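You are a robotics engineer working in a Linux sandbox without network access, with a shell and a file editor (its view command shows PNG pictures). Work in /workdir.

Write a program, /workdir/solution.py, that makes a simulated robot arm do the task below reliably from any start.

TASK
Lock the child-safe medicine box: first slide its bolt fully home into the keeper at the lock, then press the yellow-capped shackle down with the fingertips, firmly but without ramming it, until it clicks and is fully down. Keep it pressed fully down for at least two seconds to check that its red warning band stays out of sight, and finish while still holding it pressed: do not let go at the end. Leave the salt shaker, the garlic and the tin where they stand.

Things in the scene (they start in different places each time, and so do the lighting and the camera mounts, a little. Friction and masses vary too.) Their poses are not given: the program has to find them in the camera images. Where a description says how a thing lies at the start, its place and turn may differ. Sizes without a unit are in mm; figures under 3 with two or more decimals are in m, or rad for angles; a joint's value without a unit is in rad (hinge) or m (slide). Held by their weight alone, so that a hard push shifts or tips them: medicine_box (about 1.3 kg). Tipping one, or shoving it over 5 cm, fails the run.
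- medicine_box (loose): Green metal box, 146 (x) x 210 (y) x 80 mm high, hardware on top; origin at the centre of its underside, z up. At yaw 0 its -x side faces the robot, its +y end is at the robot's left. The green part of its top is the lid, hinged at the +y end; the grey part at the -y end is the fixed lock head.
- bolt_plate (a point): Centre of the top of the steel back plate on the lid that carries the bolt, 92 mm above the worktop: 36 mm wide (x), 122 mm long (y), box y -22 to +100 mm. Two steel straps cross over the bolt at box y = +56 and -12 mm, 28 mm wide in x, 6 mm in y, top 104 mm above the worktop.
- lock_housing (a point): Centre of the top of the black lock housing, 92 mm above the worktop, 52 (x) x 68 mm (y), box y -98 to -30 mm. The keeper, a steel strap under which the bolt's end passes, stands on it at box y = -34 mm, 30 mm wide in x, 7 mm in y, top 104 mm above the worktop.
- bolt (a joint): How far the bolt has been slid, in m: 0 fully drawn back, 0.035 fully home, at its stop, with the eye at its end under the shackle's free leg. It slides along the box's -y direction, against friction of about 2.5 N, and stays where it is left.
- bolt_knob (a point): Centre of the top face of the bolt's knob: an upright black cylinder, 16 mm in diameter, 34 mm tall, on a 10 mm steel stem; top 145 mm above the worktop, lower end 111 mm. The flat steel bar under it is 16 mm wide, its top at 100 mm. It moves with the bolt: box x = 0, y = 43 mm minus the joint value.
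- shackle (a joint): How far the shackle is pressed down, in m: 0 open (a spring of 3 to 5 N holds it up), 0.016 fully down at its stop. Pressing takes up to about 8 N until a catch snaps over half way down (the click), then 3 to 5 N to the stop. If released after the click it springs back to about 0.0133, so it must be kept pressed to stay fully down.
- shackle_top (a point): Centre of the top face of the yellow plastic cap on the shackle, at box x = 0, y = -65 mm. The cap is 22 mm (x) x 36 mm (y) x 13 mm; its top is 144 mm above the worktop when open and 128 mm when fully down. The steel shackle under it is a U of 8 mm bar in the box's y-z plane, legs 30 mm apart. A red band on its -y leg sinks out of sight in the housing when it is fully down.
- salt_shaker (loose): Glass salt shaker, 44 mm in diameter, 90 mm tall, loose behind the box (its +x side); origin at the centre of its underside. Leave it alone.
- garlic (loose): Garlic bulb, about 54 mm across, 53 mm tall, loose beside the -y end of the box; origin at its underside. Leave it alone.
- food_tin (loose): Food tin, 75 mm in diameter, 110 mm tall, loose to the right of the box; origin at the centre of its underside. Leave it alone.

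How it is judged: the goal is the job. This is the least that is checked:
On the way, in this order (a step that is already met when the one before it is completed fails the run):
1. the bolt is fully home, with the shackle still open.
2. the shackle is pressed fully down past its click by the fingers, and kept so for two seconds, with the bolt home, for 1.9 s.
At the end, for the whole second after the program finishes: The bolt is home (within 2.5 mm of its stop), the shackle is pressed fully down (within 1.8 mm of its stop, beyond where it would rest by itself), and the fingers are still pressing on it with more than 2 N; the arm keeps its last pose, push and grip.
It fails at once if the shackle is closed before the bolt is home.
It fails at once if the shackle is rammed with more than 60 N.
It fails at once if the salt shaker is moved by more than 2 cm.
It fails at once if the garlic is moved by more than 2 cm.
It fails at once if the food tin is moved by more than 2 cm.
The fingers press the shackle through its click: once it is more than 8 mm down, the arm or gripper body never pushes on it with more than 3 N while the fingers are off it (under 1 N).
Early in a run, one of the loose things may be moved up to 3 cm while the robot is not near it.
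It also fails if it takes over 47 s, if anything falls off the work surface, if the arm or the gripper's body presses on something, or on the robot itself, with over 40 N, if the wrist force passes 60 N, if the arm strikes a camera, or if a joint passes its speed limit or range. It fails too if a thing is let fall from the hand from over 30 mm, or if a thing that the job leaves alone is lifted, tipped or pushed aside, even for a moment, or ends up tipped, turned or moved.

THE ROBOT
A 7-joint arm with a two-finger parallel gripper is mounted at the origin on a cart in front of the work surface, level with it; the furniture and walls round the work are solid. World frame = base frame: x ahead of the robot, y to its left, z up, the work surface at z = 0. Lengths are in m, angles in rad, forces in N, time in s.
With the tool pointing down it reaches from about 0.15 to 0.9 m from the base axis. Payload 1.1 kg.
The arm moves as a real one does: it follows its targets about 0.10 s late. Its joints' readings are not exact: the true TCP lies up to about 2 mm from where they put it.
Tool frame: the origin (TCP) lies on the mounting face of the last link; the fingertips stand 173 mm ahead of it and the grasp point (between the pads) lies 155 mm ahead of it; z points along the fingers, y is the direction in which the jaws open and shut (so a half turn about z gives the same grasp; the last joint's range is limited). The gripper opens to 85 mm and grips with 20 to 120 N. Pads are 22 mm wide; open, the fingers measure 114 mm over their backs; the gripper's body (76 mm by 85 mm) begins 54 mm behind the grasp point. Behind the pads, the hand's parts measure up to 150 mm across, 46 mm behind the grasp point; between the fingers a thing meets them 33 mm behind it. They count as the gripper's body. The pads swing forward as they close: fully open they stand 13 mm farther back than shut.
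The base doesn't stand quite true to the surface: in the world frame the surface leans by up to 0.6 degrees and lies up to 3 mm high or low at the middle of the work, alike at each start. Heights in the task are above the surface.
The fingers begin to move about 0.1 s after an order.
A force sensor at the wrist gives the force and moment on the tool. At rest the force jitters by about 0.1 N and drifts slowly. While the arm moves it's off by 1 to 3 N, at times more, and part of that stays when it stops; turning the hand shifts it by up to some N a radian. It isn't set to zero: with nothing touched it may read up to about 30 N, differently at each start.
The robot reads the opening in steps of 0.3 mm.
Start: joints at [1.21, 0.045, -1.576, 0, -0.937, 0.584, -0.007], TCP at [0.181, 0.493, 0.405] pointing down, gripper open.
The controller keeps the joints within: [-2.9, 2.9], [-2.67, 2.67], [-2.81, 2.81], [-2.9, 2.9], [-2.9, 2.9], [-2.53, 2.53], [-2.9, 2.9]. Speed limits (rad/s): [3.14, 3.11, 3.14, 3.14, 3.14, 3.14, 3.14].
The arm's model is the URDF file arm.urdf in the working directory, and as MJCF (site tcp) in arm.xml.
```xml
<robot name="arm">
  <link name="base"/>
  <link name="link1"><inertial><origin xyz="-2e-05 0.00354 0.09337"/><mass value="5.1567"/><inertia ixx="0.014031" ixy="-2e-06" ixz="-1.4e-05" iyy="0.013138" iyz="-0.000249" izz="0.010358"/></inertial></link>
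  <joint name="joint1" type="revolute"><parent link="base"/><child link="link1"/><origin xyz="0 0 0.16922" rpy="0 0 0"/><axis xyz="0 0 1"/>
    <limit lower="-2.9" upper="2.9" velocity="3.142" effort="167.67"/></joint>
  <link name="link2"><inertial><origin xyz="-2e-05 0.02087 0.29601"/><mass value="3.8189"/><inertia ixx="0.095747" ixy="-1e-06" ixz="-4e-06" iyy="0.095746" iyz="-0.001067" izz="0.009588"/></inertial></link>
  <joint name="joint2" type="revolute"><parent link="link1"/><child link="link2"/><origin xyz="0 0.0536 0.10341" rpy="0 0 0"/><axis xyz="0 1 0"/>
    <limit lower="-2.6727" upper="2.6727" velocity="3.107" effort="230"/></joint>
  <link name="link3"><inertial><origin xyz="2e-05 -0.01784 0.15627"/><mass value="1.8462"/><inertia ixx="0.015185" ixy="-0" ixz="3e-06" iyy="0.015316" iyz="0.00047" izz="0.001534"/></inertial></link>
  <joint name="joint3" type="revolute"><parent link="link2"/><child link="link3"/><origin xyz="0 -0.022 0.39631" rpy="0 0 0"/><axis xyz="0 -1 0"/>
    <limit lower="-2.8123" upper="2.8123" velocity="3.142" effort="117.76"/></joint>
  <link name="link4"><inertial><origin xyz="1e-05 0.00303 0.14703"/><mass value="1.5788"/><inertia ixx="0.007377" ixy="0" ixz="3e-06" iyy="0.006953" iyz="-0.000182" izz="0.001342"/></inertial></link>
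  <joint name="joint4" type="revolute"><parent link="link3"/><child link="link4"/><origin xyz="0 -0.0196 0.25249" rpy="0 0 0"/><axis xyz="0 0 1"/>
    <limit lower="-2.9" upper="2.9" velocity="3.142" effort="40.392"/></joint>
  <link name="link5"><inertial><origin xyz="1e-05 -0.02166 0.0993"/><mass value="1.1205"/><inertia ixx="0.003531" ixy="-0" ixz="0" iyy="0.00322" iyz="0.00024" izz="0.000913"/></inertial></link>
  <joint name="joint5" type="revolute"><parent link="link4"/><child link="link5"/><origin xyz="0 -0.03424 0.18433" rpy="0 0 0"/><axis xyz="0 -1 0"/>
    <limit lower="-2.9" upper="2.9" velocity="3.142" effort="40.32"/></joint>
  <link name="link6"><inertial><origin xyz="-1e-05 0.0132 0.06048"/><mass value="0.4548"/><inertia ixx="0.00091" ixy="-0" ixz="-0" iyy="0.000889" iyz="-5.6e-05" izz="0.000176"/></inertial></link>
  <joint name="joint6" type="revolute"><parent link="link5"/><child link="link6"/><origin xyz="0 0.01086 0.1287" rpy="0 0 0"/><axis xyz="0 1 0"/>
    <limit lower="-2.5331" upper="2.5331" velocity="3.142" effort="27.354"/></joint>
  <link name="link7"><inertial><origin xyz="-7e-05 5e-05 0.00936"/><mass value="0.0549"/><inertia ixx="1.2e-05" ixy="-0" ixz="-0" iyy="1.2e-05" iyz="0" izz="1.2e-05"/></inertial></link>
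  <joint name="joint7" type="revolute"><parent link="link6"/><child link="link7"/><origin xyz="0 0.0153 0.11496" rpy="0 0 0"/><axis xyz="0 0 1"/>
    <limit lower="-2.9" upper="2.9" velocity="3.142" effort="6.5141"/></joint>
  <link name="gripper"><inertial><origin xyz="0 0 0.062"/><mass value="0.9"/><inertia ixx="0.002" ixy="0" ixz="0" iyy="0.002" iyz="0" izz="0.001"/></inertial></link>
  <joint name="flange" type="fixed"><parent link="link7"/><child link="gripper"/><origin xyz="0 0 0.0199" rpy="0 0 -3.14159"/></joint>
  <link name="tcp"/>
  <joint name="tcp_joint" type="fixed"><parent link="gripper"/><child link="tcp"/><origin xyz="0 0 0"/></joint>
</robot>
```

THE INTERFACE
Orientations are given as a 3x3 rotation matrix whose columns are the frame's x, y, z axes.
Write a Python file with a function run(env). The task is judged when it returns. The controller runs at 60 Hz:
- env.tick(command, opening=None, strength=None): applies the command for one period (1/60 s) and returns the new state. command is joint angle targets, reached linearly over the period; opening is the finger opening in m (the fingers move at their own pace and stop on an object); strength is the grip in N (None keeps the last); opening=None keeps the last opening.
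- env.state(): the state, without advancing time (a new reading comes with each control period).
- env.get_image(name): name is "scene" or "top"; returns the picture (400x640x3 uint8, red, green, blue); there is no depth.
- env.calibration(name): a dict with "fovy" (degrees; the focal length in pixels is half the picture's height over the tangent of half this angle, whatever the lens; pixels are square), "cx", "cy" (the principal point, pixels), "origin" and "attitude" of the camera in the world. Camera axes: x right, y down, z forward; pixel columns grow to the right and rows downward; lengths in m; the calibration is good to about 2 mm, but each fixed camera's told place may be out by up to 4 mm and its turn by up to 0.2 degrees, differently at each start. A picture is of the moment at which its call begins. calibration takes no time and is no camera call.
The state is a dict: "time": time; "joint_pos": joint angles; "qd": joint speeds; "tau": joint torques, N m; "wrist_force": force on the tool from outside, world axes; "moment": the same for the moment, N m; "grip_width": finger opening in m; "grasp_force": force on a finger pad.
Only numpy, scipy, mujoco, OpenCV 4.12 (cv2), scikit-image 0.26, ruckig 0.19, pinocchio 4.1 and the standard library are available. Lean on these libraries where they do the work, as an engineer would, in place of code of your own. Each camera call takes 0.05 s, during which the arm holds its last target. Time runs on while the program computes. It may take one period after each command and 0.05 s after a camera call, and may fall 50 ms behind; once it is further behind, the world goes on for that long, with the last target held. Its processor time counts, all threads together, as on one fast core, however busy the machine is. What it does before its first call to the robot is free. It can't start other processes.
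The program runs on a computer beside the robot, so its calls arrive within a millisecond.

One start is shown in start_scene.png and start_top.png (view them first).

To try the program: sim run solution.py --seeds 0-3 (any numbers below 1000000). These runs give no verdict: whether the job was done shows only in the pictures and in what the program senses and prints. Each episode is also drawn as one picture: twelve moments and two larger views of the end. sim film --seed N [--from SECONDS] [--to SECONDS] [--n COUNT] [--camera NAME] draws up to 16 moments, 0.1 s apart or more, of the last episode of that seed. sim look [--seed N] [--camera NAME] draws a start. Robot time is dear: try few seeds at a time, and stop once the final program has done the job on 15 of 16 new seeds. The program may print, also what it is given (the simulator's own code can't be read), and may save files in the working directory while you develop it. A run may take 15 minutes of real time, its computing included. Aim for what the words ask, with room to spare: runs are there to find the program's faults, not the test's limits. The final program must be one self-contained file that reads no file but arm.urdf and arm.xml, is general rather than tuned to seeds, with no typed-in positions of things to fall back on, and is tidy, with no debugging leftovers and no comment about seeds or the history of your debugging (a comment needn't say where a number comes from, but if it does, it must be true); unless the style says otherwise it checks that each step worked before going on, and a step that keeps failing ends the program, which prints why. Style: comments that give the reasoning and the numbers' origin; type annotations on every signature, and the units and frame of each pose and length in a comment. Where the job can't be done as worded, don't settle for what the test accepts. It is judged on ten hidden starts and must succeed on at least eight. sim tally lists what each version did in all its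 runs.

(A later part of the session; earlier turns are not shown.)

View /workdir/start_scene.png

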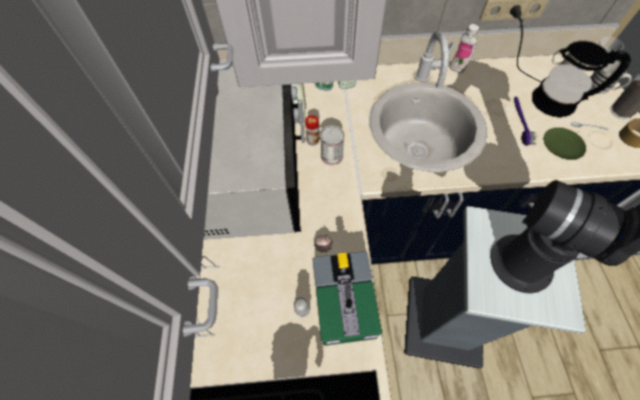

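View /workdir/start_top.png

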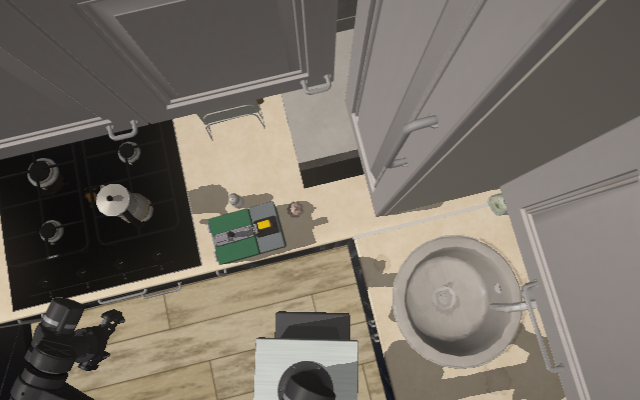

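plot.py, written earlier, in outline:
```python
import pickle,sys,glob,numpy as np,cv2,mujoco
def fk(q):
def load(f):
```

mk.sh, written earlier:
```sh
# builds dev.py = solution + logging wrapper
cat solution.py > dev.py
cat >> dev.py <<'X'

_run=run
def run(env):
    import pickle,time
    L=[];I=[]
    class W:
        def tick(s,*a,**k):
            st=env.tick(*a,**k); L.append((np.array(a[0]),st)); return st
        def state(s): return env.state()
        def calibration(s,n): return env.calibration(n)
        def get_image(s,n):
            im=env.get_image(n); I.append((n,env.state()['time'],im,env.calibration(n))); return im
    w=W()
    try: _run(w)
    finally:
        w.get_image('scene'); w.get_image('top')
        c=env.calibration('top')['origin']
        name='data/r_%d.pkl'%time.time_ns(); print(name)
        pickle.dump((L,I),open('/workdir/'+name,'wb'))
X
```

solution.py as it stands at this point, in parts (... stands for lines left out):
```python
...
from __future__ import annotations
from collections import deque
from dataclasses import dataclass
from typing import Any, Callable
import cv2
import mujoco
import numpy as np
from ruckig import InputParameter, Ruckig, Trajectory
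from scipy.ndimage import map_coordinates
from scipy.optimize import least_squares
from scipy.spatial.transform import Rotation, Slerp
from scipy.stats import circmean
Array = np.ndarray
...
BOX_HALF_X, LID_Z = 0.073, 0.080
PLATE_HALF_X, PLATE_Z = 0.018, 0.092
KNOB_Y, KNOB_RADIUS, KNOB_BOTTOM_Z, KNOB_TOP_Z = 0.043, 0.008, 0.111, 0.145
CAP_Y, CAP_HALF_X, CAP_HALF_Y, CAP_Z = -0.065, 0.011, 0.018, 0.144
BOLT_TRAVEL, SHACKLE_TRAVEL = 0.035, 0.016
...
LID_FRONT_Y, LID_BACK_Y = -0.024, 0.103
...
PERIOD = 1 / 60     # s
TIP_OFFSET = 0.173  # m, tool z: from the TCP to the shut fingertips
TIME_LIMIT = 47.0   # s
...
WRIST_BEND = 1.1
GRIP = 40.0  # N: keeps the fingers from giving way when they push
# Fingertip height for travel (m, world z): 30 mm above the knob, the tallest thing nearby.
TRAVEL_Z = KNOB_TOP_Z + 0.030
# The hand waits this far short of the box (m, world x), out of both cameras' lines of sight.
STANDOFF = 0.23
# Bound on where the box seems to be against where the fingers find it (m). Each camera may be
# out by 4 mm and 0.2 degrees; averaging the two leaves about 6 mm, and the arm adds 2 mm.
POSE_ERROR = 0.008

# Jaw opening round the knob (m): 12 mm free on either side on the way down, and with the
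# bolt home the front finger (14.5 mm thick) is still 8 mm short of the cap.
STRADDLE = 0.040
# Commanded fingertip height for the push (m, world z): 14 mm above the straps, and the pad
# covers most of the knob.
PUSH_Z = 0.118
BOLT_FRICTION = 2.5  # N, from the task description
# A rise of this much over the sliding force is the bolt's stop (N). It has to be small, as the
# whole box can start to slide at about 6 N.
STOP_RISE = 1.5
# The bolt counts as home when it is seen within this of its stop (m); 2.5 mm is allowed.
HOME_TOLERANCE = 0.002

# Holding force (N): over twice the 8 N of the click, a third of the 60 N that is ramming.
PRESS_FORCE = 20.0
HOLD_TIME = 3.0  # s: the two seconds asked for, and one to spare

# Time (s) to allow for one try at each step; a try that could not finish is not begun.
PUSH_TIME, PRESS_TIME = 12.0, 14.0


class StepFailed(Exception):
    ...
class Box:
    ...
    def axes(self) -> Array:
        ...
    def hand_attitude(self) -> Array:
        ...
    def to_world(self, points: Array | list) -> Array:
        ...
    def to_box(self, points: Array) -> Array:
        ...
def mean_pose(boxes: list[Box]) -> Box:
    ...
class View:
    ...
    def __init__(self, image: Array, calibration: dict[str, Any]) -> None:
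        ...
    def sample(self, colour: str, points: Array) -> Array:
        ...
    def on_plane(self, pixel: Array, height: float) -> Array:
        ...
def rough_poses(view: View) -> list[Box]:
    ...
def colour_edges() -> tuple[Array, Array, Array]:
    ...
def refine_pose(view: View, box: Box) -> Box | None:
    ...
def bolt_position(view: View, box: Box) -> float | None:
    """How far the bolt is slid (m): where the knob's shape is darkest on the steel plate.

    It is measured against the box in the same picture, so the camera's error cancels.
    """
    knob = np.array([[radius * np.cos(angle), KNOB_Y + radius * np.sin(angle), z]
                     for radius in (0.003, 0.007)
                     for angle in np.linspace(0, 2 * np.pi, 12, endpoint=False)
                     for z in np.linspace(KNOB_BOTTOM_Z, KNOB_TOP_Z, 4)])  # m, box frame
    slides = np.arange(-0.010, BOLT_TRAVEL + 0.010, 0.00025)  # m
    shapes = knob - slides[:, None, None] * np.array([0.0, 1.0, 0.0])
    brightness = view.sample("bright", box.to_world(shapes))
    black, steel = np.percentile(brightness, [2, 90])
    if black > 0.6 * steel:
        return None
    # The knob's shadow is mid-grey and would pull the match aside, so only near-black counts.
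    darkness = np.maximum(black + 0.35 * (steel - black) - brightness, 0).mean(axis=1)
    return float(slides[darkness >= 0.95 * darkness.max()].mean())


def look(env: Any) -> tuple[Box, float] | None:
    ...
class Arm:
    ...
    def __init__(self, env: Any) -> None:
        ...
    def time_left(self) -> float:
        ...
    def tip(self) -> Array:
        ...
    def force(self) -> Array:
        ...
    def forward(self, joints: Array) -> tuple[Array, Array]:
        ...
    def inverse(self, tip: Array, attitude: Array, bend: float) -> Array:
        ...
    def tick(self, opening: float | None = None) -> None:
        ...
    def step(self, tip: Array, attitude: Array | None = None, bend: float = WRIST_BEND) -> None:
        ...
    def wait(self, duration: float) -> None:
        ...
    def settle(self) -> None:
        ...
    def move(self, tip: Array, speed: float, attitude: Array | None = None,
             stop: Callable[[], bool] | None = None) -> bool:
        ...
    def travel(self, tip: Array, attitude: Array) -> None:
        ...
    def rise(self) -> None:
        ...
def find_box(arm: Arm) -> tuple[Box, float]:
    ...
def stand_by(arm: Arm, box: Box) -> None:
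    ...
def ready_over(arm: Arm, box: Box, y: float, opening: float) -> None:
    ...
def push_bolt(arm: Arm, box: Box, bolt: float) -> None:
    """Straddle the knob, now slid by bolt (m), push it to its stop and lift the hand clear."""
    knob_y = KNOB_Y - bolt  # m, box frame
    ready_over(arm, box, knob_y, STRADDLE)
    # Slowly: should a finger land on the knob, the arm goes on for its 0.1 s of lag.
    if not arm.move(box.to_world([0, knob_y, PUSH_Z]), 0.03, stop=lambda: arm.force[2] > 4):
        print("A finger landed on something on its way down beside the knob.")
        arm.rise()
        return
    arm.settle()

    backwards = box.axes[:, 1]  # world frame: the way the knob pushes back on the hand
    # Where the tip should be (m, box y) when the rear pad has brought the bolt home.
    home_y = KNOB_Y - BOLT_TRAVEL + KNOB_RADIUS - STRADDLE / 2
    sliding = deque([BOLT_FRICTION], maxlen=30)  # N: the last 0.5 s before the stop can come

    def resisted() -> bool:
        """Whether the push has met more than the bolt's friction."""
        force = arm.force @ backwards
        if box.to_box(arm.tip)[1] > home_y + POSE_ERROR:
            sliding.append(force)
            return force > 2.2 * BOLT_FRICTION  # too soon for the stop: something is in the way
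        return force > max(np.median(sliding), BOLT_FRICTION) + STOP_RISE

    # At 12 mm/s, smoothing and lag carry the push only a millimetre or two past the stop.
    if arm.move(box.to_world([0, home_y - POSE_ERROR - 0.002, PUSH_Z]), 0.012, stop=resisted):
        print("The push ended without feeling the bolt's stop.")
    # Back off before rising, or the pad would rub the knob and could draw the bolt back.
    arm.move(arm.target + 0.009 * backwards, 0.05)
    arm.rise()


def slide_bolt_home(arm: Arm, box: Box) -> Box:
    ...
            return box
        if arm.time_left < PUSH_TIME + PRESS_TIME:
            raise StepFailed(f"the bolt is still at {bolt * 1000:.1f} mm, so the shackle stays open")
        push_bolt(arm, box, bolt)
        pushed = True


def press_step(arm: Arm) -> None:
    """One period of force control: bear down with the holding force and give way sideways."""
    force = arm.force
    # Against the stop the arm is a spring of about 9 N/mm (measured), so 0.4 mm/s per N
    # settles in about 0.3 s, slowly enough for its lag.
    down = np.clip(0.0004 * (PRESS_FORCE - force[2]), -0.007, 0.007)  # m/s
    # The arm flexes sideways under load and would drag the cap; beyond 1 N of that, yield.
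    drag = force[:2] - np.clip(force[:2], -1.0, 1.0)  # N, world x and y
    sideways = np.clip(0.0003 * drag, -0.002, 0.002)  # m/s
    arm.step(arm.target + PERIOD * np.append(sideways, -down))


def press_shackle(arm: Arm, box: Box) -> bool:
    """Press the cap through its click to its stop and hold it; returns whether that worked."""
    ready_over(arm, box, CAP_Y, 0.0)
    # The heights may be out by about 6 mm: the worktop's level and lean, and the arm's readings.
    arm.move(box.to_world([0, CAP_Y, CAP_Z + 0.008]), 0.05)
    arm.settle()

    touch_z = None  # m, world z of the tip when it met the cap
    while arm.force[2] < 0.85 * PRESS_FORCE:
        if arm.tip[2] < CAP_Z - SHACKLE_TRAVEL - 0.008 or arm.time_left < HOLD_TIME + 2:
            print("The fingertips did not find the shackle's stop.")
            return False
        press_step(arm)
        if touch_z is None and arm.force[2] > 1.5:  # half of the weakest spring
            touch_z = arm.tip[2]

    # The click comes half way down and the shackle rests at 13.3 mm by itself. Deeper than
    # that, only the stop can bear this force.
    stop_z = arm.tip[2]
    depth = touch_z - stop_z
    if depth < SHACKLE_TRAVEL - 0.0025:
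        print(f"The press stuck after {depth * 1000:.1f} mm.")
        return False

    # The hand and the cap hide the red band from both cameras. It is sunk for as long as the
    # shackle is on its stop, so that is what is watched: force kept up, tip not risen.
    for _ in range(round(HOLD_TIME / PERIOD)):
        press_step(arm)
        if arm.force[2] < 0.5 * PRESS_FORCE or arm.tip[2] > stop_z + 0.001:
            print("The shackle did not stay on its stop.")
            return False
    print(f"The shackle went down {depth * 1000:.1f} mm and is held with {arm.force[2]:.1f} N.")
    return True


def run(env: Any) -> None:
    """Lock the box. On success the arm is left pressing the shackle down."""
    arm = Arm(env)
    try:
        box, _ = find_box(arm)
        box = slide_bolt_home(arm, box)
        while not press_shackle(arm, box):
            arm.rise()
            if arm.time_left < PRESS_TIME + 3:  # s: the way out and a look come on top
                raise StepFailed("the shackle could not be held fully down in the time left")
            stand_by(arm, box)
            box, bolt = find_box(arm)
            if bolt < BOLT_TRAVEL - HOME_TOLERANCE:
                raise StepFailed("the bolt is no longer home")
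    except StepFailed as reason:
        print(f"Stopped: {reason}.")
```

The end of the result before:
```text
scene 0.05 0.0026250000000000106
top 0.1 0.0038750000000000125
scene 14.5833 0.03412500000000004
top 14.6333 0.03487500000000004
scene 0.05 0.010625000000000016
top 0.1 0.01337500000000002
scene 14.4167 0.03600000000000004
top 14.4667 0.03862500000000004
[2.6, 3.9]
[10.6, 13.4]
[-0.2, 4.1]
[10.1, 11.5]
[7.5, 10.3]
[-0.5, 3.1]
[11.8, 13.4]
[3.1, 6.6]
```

```bash
cd /workdir; sed -i 's/^_run=run/_run=run\n_fb=find_box\ndef find_box(arm):\n    b,s=_fb(arm); print("look",round(arm.state["time"],1),(b.xy*1e3).round(1),round(np.degrees(b.yaw),1),round(s*1e3,1)); return b,s/' mk.sh; sh mk.sh; sim run dev.py --seeds 2-5; python3 plot.py 4; python3 -c "
import cv2; im=cv2.imread('/workdir/pics/plot.png'); import numpy as np; cv2.imwrite('/workdir/pics/plot.png',np.vstack([im[i*590:i*590+460] for i in range(4)]))"
```

View /workdir/pics/plot.png

```text
seed 2: ran (26.72 s)
  peaks (forces smoothed over 0.04 s; joint_speed as a share of its limit): {'wrist_N': 27.86, 'joint_speed': 0.21}
  printed:
    look 0.2 [541.1 199.4] -25.0 10.8
    look 3.1 [541.1 199.4] -25.0 10.8
    look 14.6 [541.1 199.3] -25.0 38.6
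    The bolt is home: seen at 38.6 mm.
    The shackle went down 16.0 mm and is held with 19.6 N.
    data/r_1799217875448623130.pkl
seed 3: ran (26.37 s, 0.05 s of it while the program computed)
  peaks (forces smoothed over 0.04 s; joint_speed as a share of its limit): {'wrist_N': 27.27, 'joint_speed': 0.22}
  printed:
    look 0.2 [509.7 202.7] 27.1 1.9
    look 2.7 [509.7 202.7] 27.1 1.9
    look 14.2 [509.7 202.7] 27.1 35.8
    The bolt is home: seen at 35.8 mm.
    The shackle went down 16.1 mm and is held with 19.8 N.
    data/r_1799217873687466505.pkl
seed 4: ran (26.22 s)
  peaks (forces smoothed over 0.04 s; joint_speed as a share of its limit): {'wrist_N': 27.63, 'joint_speed': 0.22}
  printed:
    look 0.2 [552.9 231.8] -37.4 8.9
    look 3.3 [552.9 231.8] -37.4 8.9
    look 14.4 [552.9 231.7] -37.5 36.3
    The bolt is home: seen at 36.3 mm.
    The shackle went down 16.0 mm and is held with 19.7 N.
    data/r_1799217875332732717.pkl
seed 5: ran (26.83 s)
  peaks (forces smoothed over 0.04 s; joint_speed as a share of its limit): {'wrist_N': 26.91, 'joint_speed': 0.21}
  printed:
    look 0.2 [545.1 216.3] -13.4 1.3
    look 2.9 [545.1 216.3] -13.4 1.3
    look 14.8 [545.2 215.3] -13.6 35.0
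    The bolt is home: seen at 35.0 mm.
    The shackle went down 16.1 mm and is held with 19.7 N.
    data/r_1799217877670535593.pkl
seed 2 drawn, picture: /workdir/pics/film_14_2.png
seed 3 drawn, picture: /workdir/pics/film_14_3.png
seed 4 drawn, picture: /workdir/pics/film_14_4.png
seed 5 drawn, picture: /workdir/pics/film_14_5.png
4 run
```

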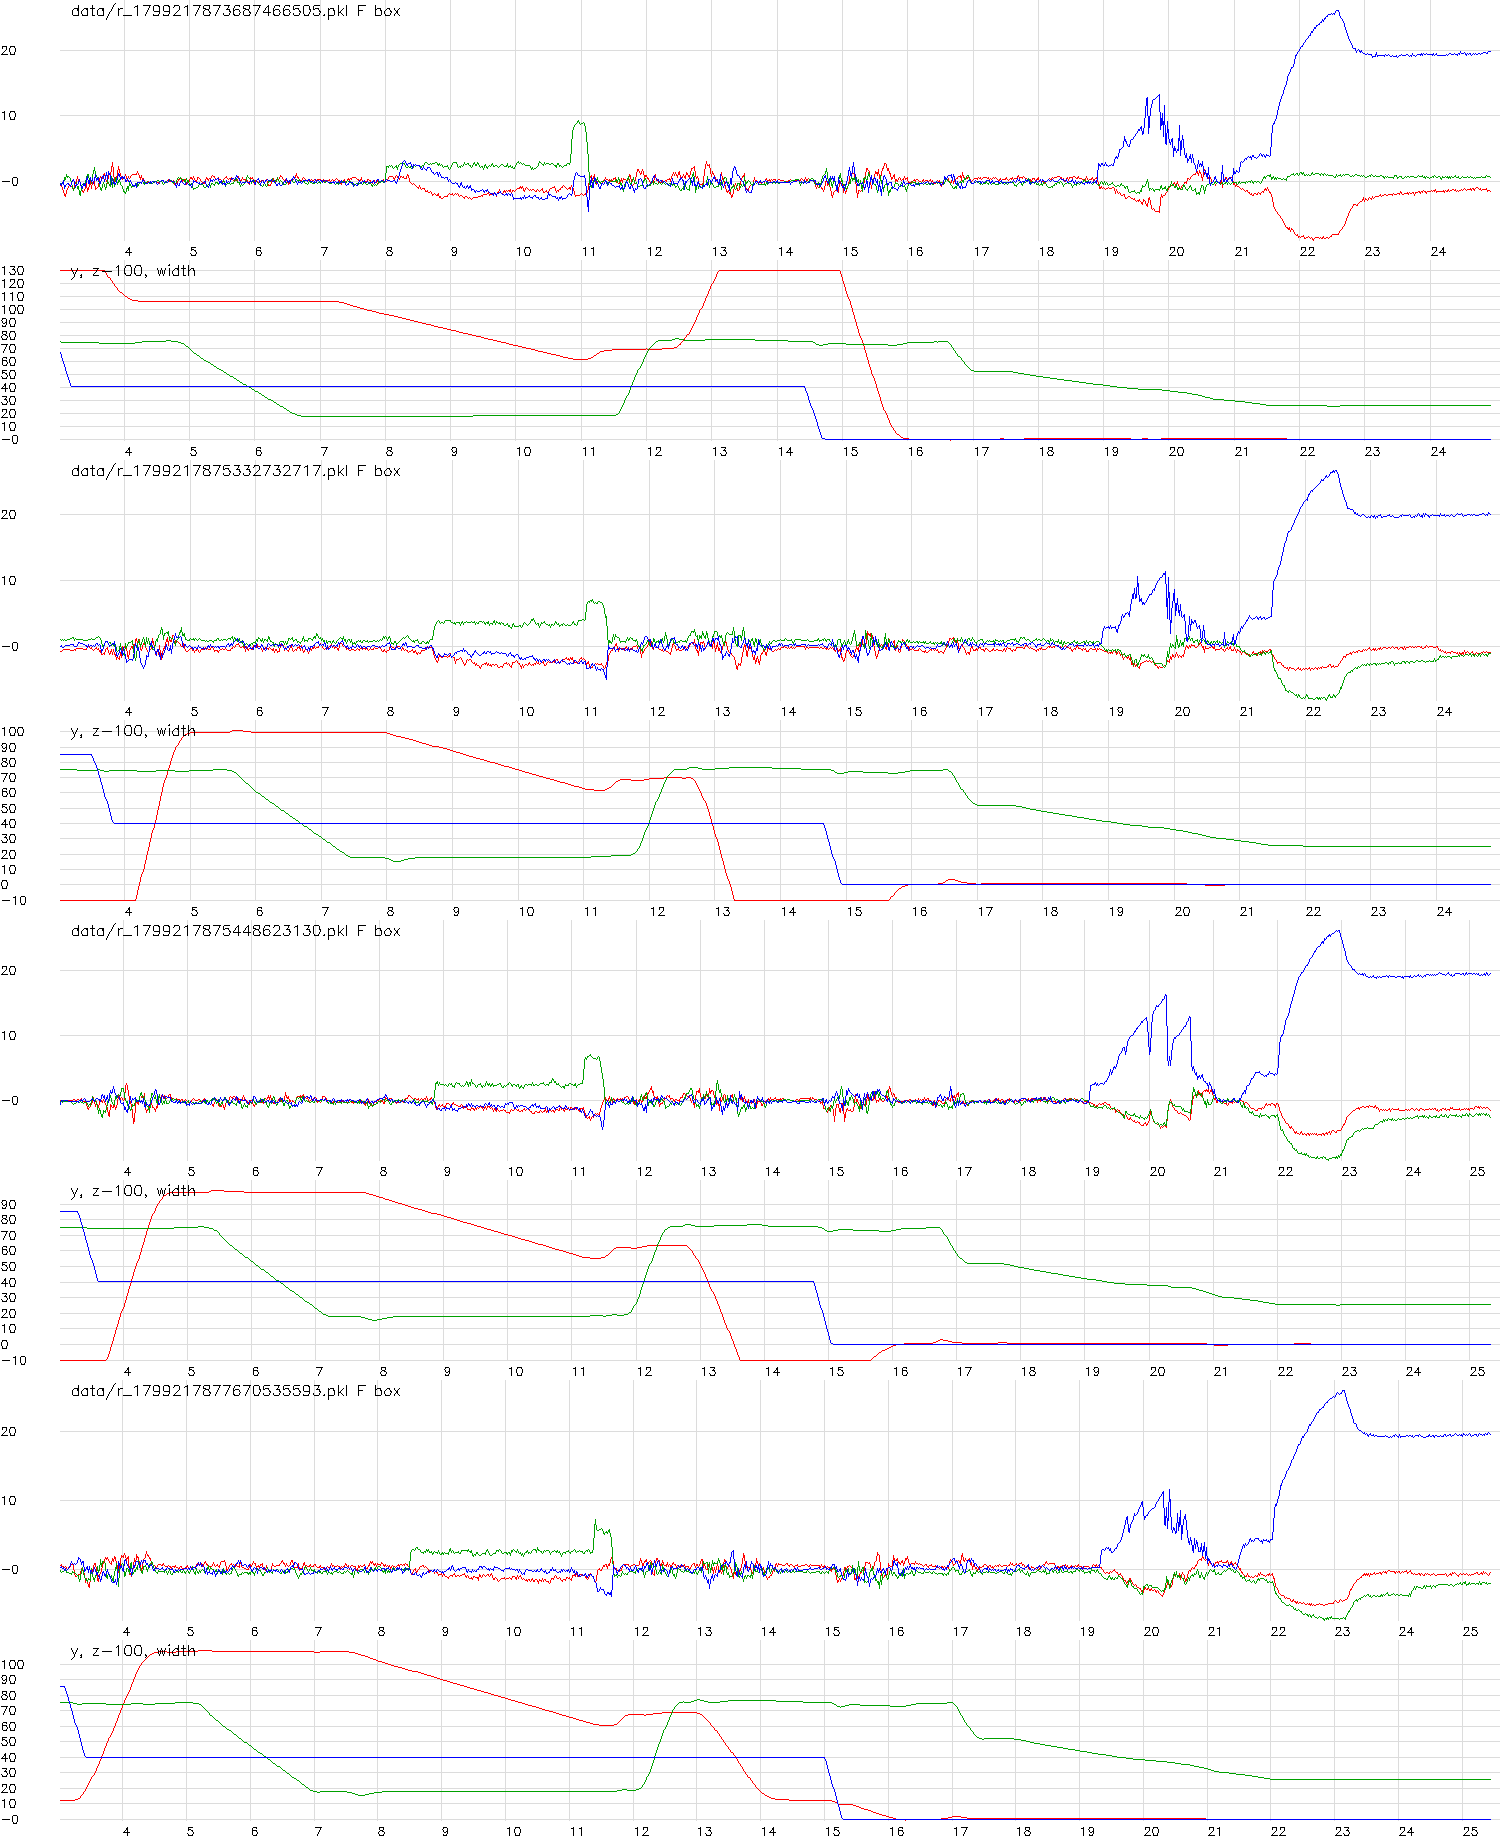

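```bash
cd /workdir; cat > an2.py <<'E'
from plot import *
import solution as S
from scipy.ndimage import uniform_filter1d as u
cases=[];T=[];Df=[]
for f in sorted(glob.glob('data/r_*')):
    t,P,C,F,W,R,I=load(f); y=R[-1][:,1]
    k=np.where((P[:,2]<.121)&(t<13))[0]; fy=F[k]@y; fy=u(fy-np.median(fy[:40]),3); py=P[k]@y
    i=np.argmax(fy>1.6); pl=np.median(fy[i:i+60]); j=i+20+np.argmax(fy[i+20:]>pl+1.5)
    b0=35-(py[i]-py[j])*1e3
    row=[]
    for ims,tr in((I[4:6],b0),(I[8:10],35)):
        vs=[S.View(im,c) for _,_,im,c in ims]; bs=[S.refine_pose(v,S.rough_poses(v)[0]) for v in vs]
        cases.append((vs,bs,tr))
    b=S.mean_pose(cases[-2][1]); print(f[-10:],round(b0,1),round(pl,1),'stop err mm',round((b.to_box(P[k][j])[1]+.004)*1e3,1))
    for v,b in zip(vs,bs):
        yy,x=np.mgrid[-.035:.04:.00025,-.03:.03:.00025]
        T.append(v.sample('bright',b.to_world(np.stack([x,yy,x*0+.145],-1))))
        cv2.circle(T[-1],(120,172),32,255)
    Df.append(cv2.absdiff(I[0][2],I[8][2])[100:380,220:440])
cv2.imwrite('pics/k.png',np.vstack([np.hstack(T[0::2]),np.hstack(T[1::2])]).astype(np.uint8))
cv2.imwrite('pics/d.png',np.hstack(Df))
sl=np.arange(-.01,.045,.00025); ey=np.array([0,1.,0])
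def est(v,b,zs,mode):
    K=np.array([[r*np.cos(a),.043+r*np.sin(a),z] for r in(.003,.007) for a in np.linspace(0,2*np.pi,12,endpoint=False) for z in zs])
    B=v.sample('bright',b.to_world(K-sl[:,None,None]*ey))
    if mode=='mean': d=-B.mean(1)
    else:
        lo,hi=np.percentile(B,[2,90]); x=(B-lo)/(hi-lo); d=-np.clip(x,*mode).mean(1)
    return sl[d>=d.max()-.03*np.ptp(d)].mean()*1e3
for zs in(np.linspace(.111,.145,4),np.linspace(.1,.145,5),[.111,.145],[.145],[.125]):
  for mode in('mean',(0,.35),(.2,.5),(.3,.6),(.4,.8)):
    e=np.array([[est(v,b,zs,mode)-tr for v,b in zip(vs,bs)] for vs,bs,tr in cases])
    print(np.round(zs,3),mode,'bias',e.mean(0).round(1),'sd',e.std(0).round(1),'avg',e.mean(1).min().round(1),e.mean(1).max().round(1))
E
python3 an2.py
```

View /workdir/pics/k.png

View /workdir/pics/d.png

```text
806102.pkl 3.8 2.7 stop err mm -4.2
865396.pkl 9.7 2.5 stop err mm -2.0
466505.pkl 1.0 2.4 stop err mm 0.7
732717.pkl 7.1 2.7 stop err mm 0.8
623130.pkl 7.1 2.7 stop err mm -5.9
535593.pkl 0.5 2.8 stop err mm -1.2
[0.111 0.122 0.134 0.145] mean bias [0.3 1.8] sd [1.4 1.4] avg -0.8 3.4
[0.111 0.122 0.134 0.145] (0, 0.35) bias [0.2 2.7] sd [1.6 1.5] avg -0.5 3.8
[0.111 0.122 0.134 0.145] (0.2, 0.5) bias [0.3 1.5] sd [1.5 1.4] avg -1.0 3.2
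[0.111 0.122 0.134 0.145] (0.3, 0.6) bias [0.3 1.2] sd [1.4 1.2] avg -1.0 2.8
[0.111 0.122 0.134 0.145] (0.4, 0.8) bias [0.4 1.3] sd [1.4 1.1] avg -0.9 2.8
[0.1   0.111 0.122 0.134 0.145] mean bias [1.1 0.8] sd [1.3 1.2] avg -0.5 3.1
[0.1   0.111 0.122 0.134 0.145] (0, 0.35) bias [1.2 1.3] sd [1.3 1.4] avg -0.3 3.5
[0.1   0.111 0.122 0.134 0.145] (0.2, 0.5) bias [1.4 0.4] sd [1.3 1.2] avg -0.6 3.0
[0.1   0.111 0.122 0.134 0.145] (0.3, 0.6) bias [1.1 0.4] sd [1.3 1.2] avg -0.7 2.8
[0.1   0.111 0.122 0.134 0.145] (0.4, 0.8) bias [1.1 0.4] sd [1.4 1.1] avg -0.8 2.9
[0.111 0.145] mean bias [0.2 1.8] sd [1.6 1.4] avg -1.1 3.4
[0.111 0.145] (0, 0.35) bias [0.3 2.5] sd [1.2 1.5] avg -0.4 3.3
[0.111 0.145] (0.2, 0.5) bias [0.1 1.4] sd [1.6 1.8] avg -1.6 3.6
[0.111 0.145] (0.3, 0.6) bias [0.1 1.3] sd [1.9 1.4] avg -1.7 3.7
[0.111 0.145] (0.4, 0.8) bias [0.3 1.4] sd [1.9 1.2] avg -1.2 3.4
[0.145] mean bias [-2.3  4.9] sd [2.  2.3] avg -1.8 4.5
[0.145] (0, 0.35) bias [-3.1  5.8] sd [2.1 2. ] avg -1.6 4.5
[0.145] (0.2, 0.5) bias [-2.5  4.7] sd [2.2 1.9] avg -1.8 4.4
[0.145] (0.3, 0.6) bias [-1.8  3.7] sd [2.1 1.9] avg -1.9 3.8
[0.145] (0.4, 0.8) bias [-1.3  3.1] sd [2.  1.8] avg -1.4 3.8
[0.125] mean bias [0.8 1.5] sd [1.2 1.3] avg -0.3 3.3
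[0.125] (0, 0.35) bias [0.9 1.9] sd [1.7 1.6] avg -0.7 4.2
[0.125] (0.2, 0.5) bias [1.  0.9] sd [1.2 1.1] avg -0.4 2.6
[0.125] (0.3, 0.6) bias [0.7 0.8] sd [0.9 1.1] avg -0.2 1.9
[0.125] (0.4, 0.8) bias [0.7 0.8] sd [0.8 1.3] avg -0.5 2.0
```

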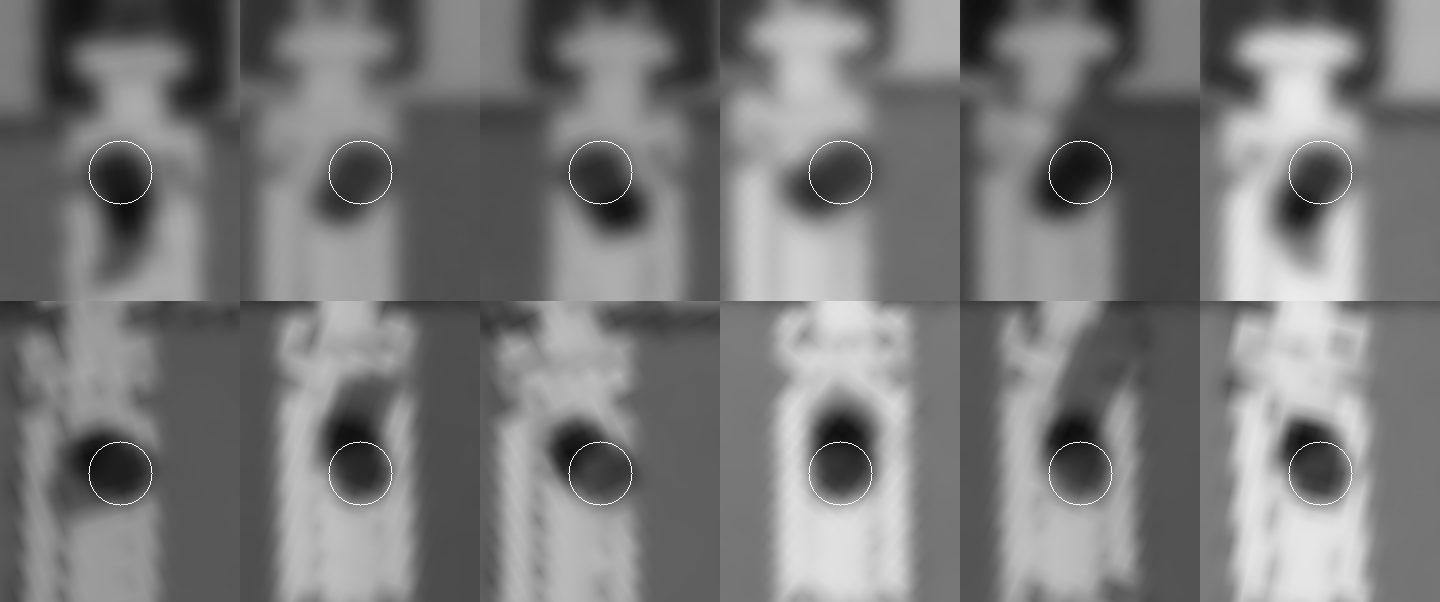

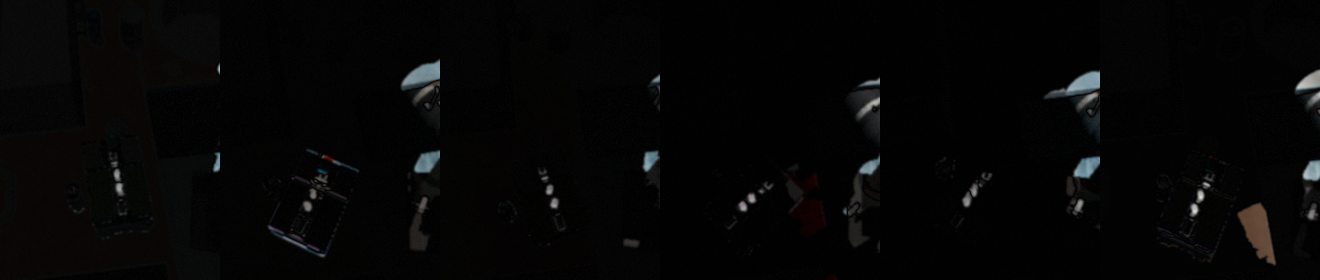

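```bash
cd /workdir; cat > edit2.py <<'E'
s=open('solution.py').read()
def rep(a,b):
    global s
    assert s.count(a)==1,a
    s=s.replace(a,b)
rep('''    knob = np.array([[radius * np.cos(angle), KNOB_Y + radius * np.sin(angle), z]
                     for radius in (0.003, 0.007)
                     for angle in np.linspace(0, 2 * np.pi, 12, endpoint=False)
                     for z in np.linspace(KNOB_BOTTOM_Z, KNOB_TOP_Z, 4)])  # m, box frame
''','''    # From any side, the knob's outline is centred on its section at half height.
    middle_z = (KNOB_BOTTOM_Z + KNOB_TOP_Z) / 2
    knob = np.array([[radius * np.cos(angle), KNOB_Y + radius * np.sin(angle), middle_z]
                     for radius in (0.003, 0.007)
                     for angle in np.linspace(0, 2 * np.pi, 12, endpoint=False)])  # m, box frame
''')
rep('''    # The knob's shadow is mid-grey and would pull the match aside, so only near-black counts.
    darkness = np.maximum(black + 0.35 * (steel - black) - brightness, 0).mean(axis=1)
    return float(slides[darkness >= 0.95 * darkness.max()].mean())
''','''    # Clipping makes the knob's lit top count like its dark side, and faint shadow like steel.
    lightness = np.clip((brightness - black) / (steel - black), 0.3, 0.6).mean(axis=1)
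    return float(slides[lightness <= lightness.min() + 0.03 * np.ptp(lightness)].mean())
''')
rep('''# Holding force (N): over twice the 8 N of the click, a third of the 60 N that is ramming.
PRESS_FORCE = 20.0
''','''# The most force used to get through the click (N): half of the 60 N that is ramming. The
# click is rated at 8 N, but peaks of 16 N were measured at the wrist.
CLICK_FORCE = 30.0
HOLD_FORCE = 18.0  # N: over three times the strongest spring
''')
rep('''    # Slowly: should a finger land on the knob, the arm goes on for its 0.1 s of lag.
    if not arm.move(box.to_world([0, knob_y, PUSH_Z]), 0.03, stop=lambda: arm.force[2] > 4):
        print("A finger landed on something on its way down beside the knob.")
        arm.rise()
''','''    arm.move(box.to_world([0, knob_y, KNOB_TOP_Z + HEIGHT_ERROR]), 0.08)
    # Slowly: should a finger land on the knob, the arm goes on for its 0.1 s of lag.
    if not arm.move(box.to_world([0, knob_y, PUSH_Z]), 0.02, stop=lambda: arm.force[2] > 4):
        print("A finger landed on something on its way down beside the knob.")
        arm.step(arm.tip)  # drop the target's lead at once
        arm.rise()
''')
rep('''POSE_ERROR = 0.008
''','''POSE_ERROR = 0.008
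# The same for heights (m): the worktop's level and lean, the arm's readings, and 2 mm to spare.
HEIGHT_ERROR = 0.008
''')
rep('home_y - POSE_ERROR - 0.002','home_y - 1.5 * POSE_ERROR')
rep('''def press_step(arm: Arm) -> None:
    """One period of force control: bear down with the holding force and give way sideways."""''','''def press_step(arm: Arm, wanted: float) -> None:
    """One period of force control: bear down towards the wanted force (N), give way sideways."""''')
rep('(PRESS_FORCE - force[2])','(wanted - force[2])')
a=s.index('def press_shackle'); b=s.index('def run(')
s=s[:a]+'''def press_shackle(arm: Arm, box: Box) -> bool:
    """Press the cap through its click and hold it on its stop; False if the fingers miss it."""
    ready_over(arm, box, CAP_Y, 0.0)
    arm.move(box.to_world([0, CAP_Y, CAP_Z + HEIGHT_ERROR]), 0.05)
    arm.settle()

    touch_z = None  # m, world z of the tip when it met the cap
    depth = 0.0     # m pressed since then
    held = 0.0      # s on the stop without a break
    while held < HOLD_TIME:
        if arm.tip[2] < CAP_Z - SHACKLE_TRAVEL - HEIGHT_ERROR:
            print("The fingertips missed the cap.")
            return False
        if arm.time_left < 2.0:
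            raise StepFailed(f"the shackle is {depth * 1000:.1f} mm down, not held on its stop")
        # The click is half way down; ease off 2 mm after it, well before the stop.
        press_step(arm, CLICK_FORCE if depth < SHACKLE_TRAVEL / 2 + 0.002 else HOLD_FORCE)
        if touch_z is None and arm.force[2] > 1.5:  # N: half of the weakest spring
            touch_z = arm.tip[2]
        if touch_z is not None:
            depth = touch_z - arm.tip[2]
        # The hand and the cap hide the red band from both cameras, so the check is by touch:
        # the band is sunk while the shackle is on its stop. Below the 13.3 mm at which it rests
        # by itself, only the stop can bear 10 N, twice the strongest spring.
        on_stop = depth > 0.0135 and arm.force[2] > 10.0
        held = held + PERIOD if on_stop else 0.0
    print(f"The shackle went down {depth * 1000:.1f} mm and is held with {arm.force[2]:.1f} N.")
    return True


'''+s[b:]
rep('"the shackle could not be held fully down in the time left"','"no time is left to try the shackle again"')
open('solution.py','w').write(s)
E
python3 edit2.py; sh mk.sh
for v in "a 0,0.03" "b 0,-0.026" "c 0,0.018"; do set -- $v; cp dev.py inj_$1.py; cat >> inj_$1.py <<E
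_fb2=find_box; _n=[0]
def find_box(arm):
    b,s=_fb2(arm); _n[0]+=1
    if _n[0]==2: b=Box(b.to_world([$2,0])[:2],b.yaw)
    return b,s
E
done
sim run inj_a.py --seeds 6; sim run inj_b.py --seeds 7;  sim run inj_c.py --seeds 8; python3 plot.py 3
```

View /workdir/pics/plot.png

```text
seed 6: ran (32.24 s, 0.06 s of it while the program computed)
  peaks (forces smoothed over 0.04 s; joint_speed as a share of its limit): {'wrist_N': 25.93, 'joint_speed': 0.22}
  printed:
    look 0.2 [549.9 187.9] -24.5 11.6
    look 3.1 [549.9 187.9] -24.5 11.6
    A finger landed on something on its way down beside the knob.
    look 9.3 [549.9 187.9] -24.5 11.5
    look 20.8 [549.7 186.8] -24.4 34.8
    The bolt is home: seen at 34.8 mm.
    The shackle went down 16.2 mm and is held with 17.7 N.
    data/r_1799218038222458586.pkl
seed 6 drawn, picture: /workdir/pics/film_15_6.png
1 run
seed 7: ran (33.03 s, 0.05 s of it while the program computed)
  peaks (forces smoothed over 0.04 s; joint_speed as a share of its limit): {'wrist_N': 25.05, 'joint_speed': 0.24}
  printed:
    look 0.2 [550.2 155.8] -26.7 3.6
    look 3.1 [550.2 155.8] -26.7 3.6
    A finger landed on something on its way down beside the knob.
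    look 9.3 [550.2 155.8] -26.7 3.6
    look 21.6 [550.2 155.7] -26.7 35.1
    The bolt is home: seen at 35.1 mm.
    The shackle went down 16.0 mm and is held with 17.7 N.
    data/r_1799218118645466307.pkl
seed 7 drawn, picture: /workdir/pics/film_16_7.png
1 run
seed 8: ran (32.17 s)
  peaks (forces smoothed over 0.04 s; joint_speed as a share of its limit): {'wrist_N': 23.94, 'joint_speed': 0.22}
  printed:
    look 0.2 [534.8 178.7] -20.4 11.5
    look 3.0 [534.9 178.7] -20.4 11.6
    A finger landed on something on its way down beside the knob.
    look 9.2 [534.9 178.7] -20.4 11.3
    look 20.7 [534.8 178.6] -20.5 35.6
    The bolt is home: seen at 35.6 mm.
    The shackle went down 16.1 mm and is held with 18.2 N.
    data/r_1799218210521645334.pkl
seed 8 drawn, picture: /workdir/pics/film_17_8.png
1 run
```

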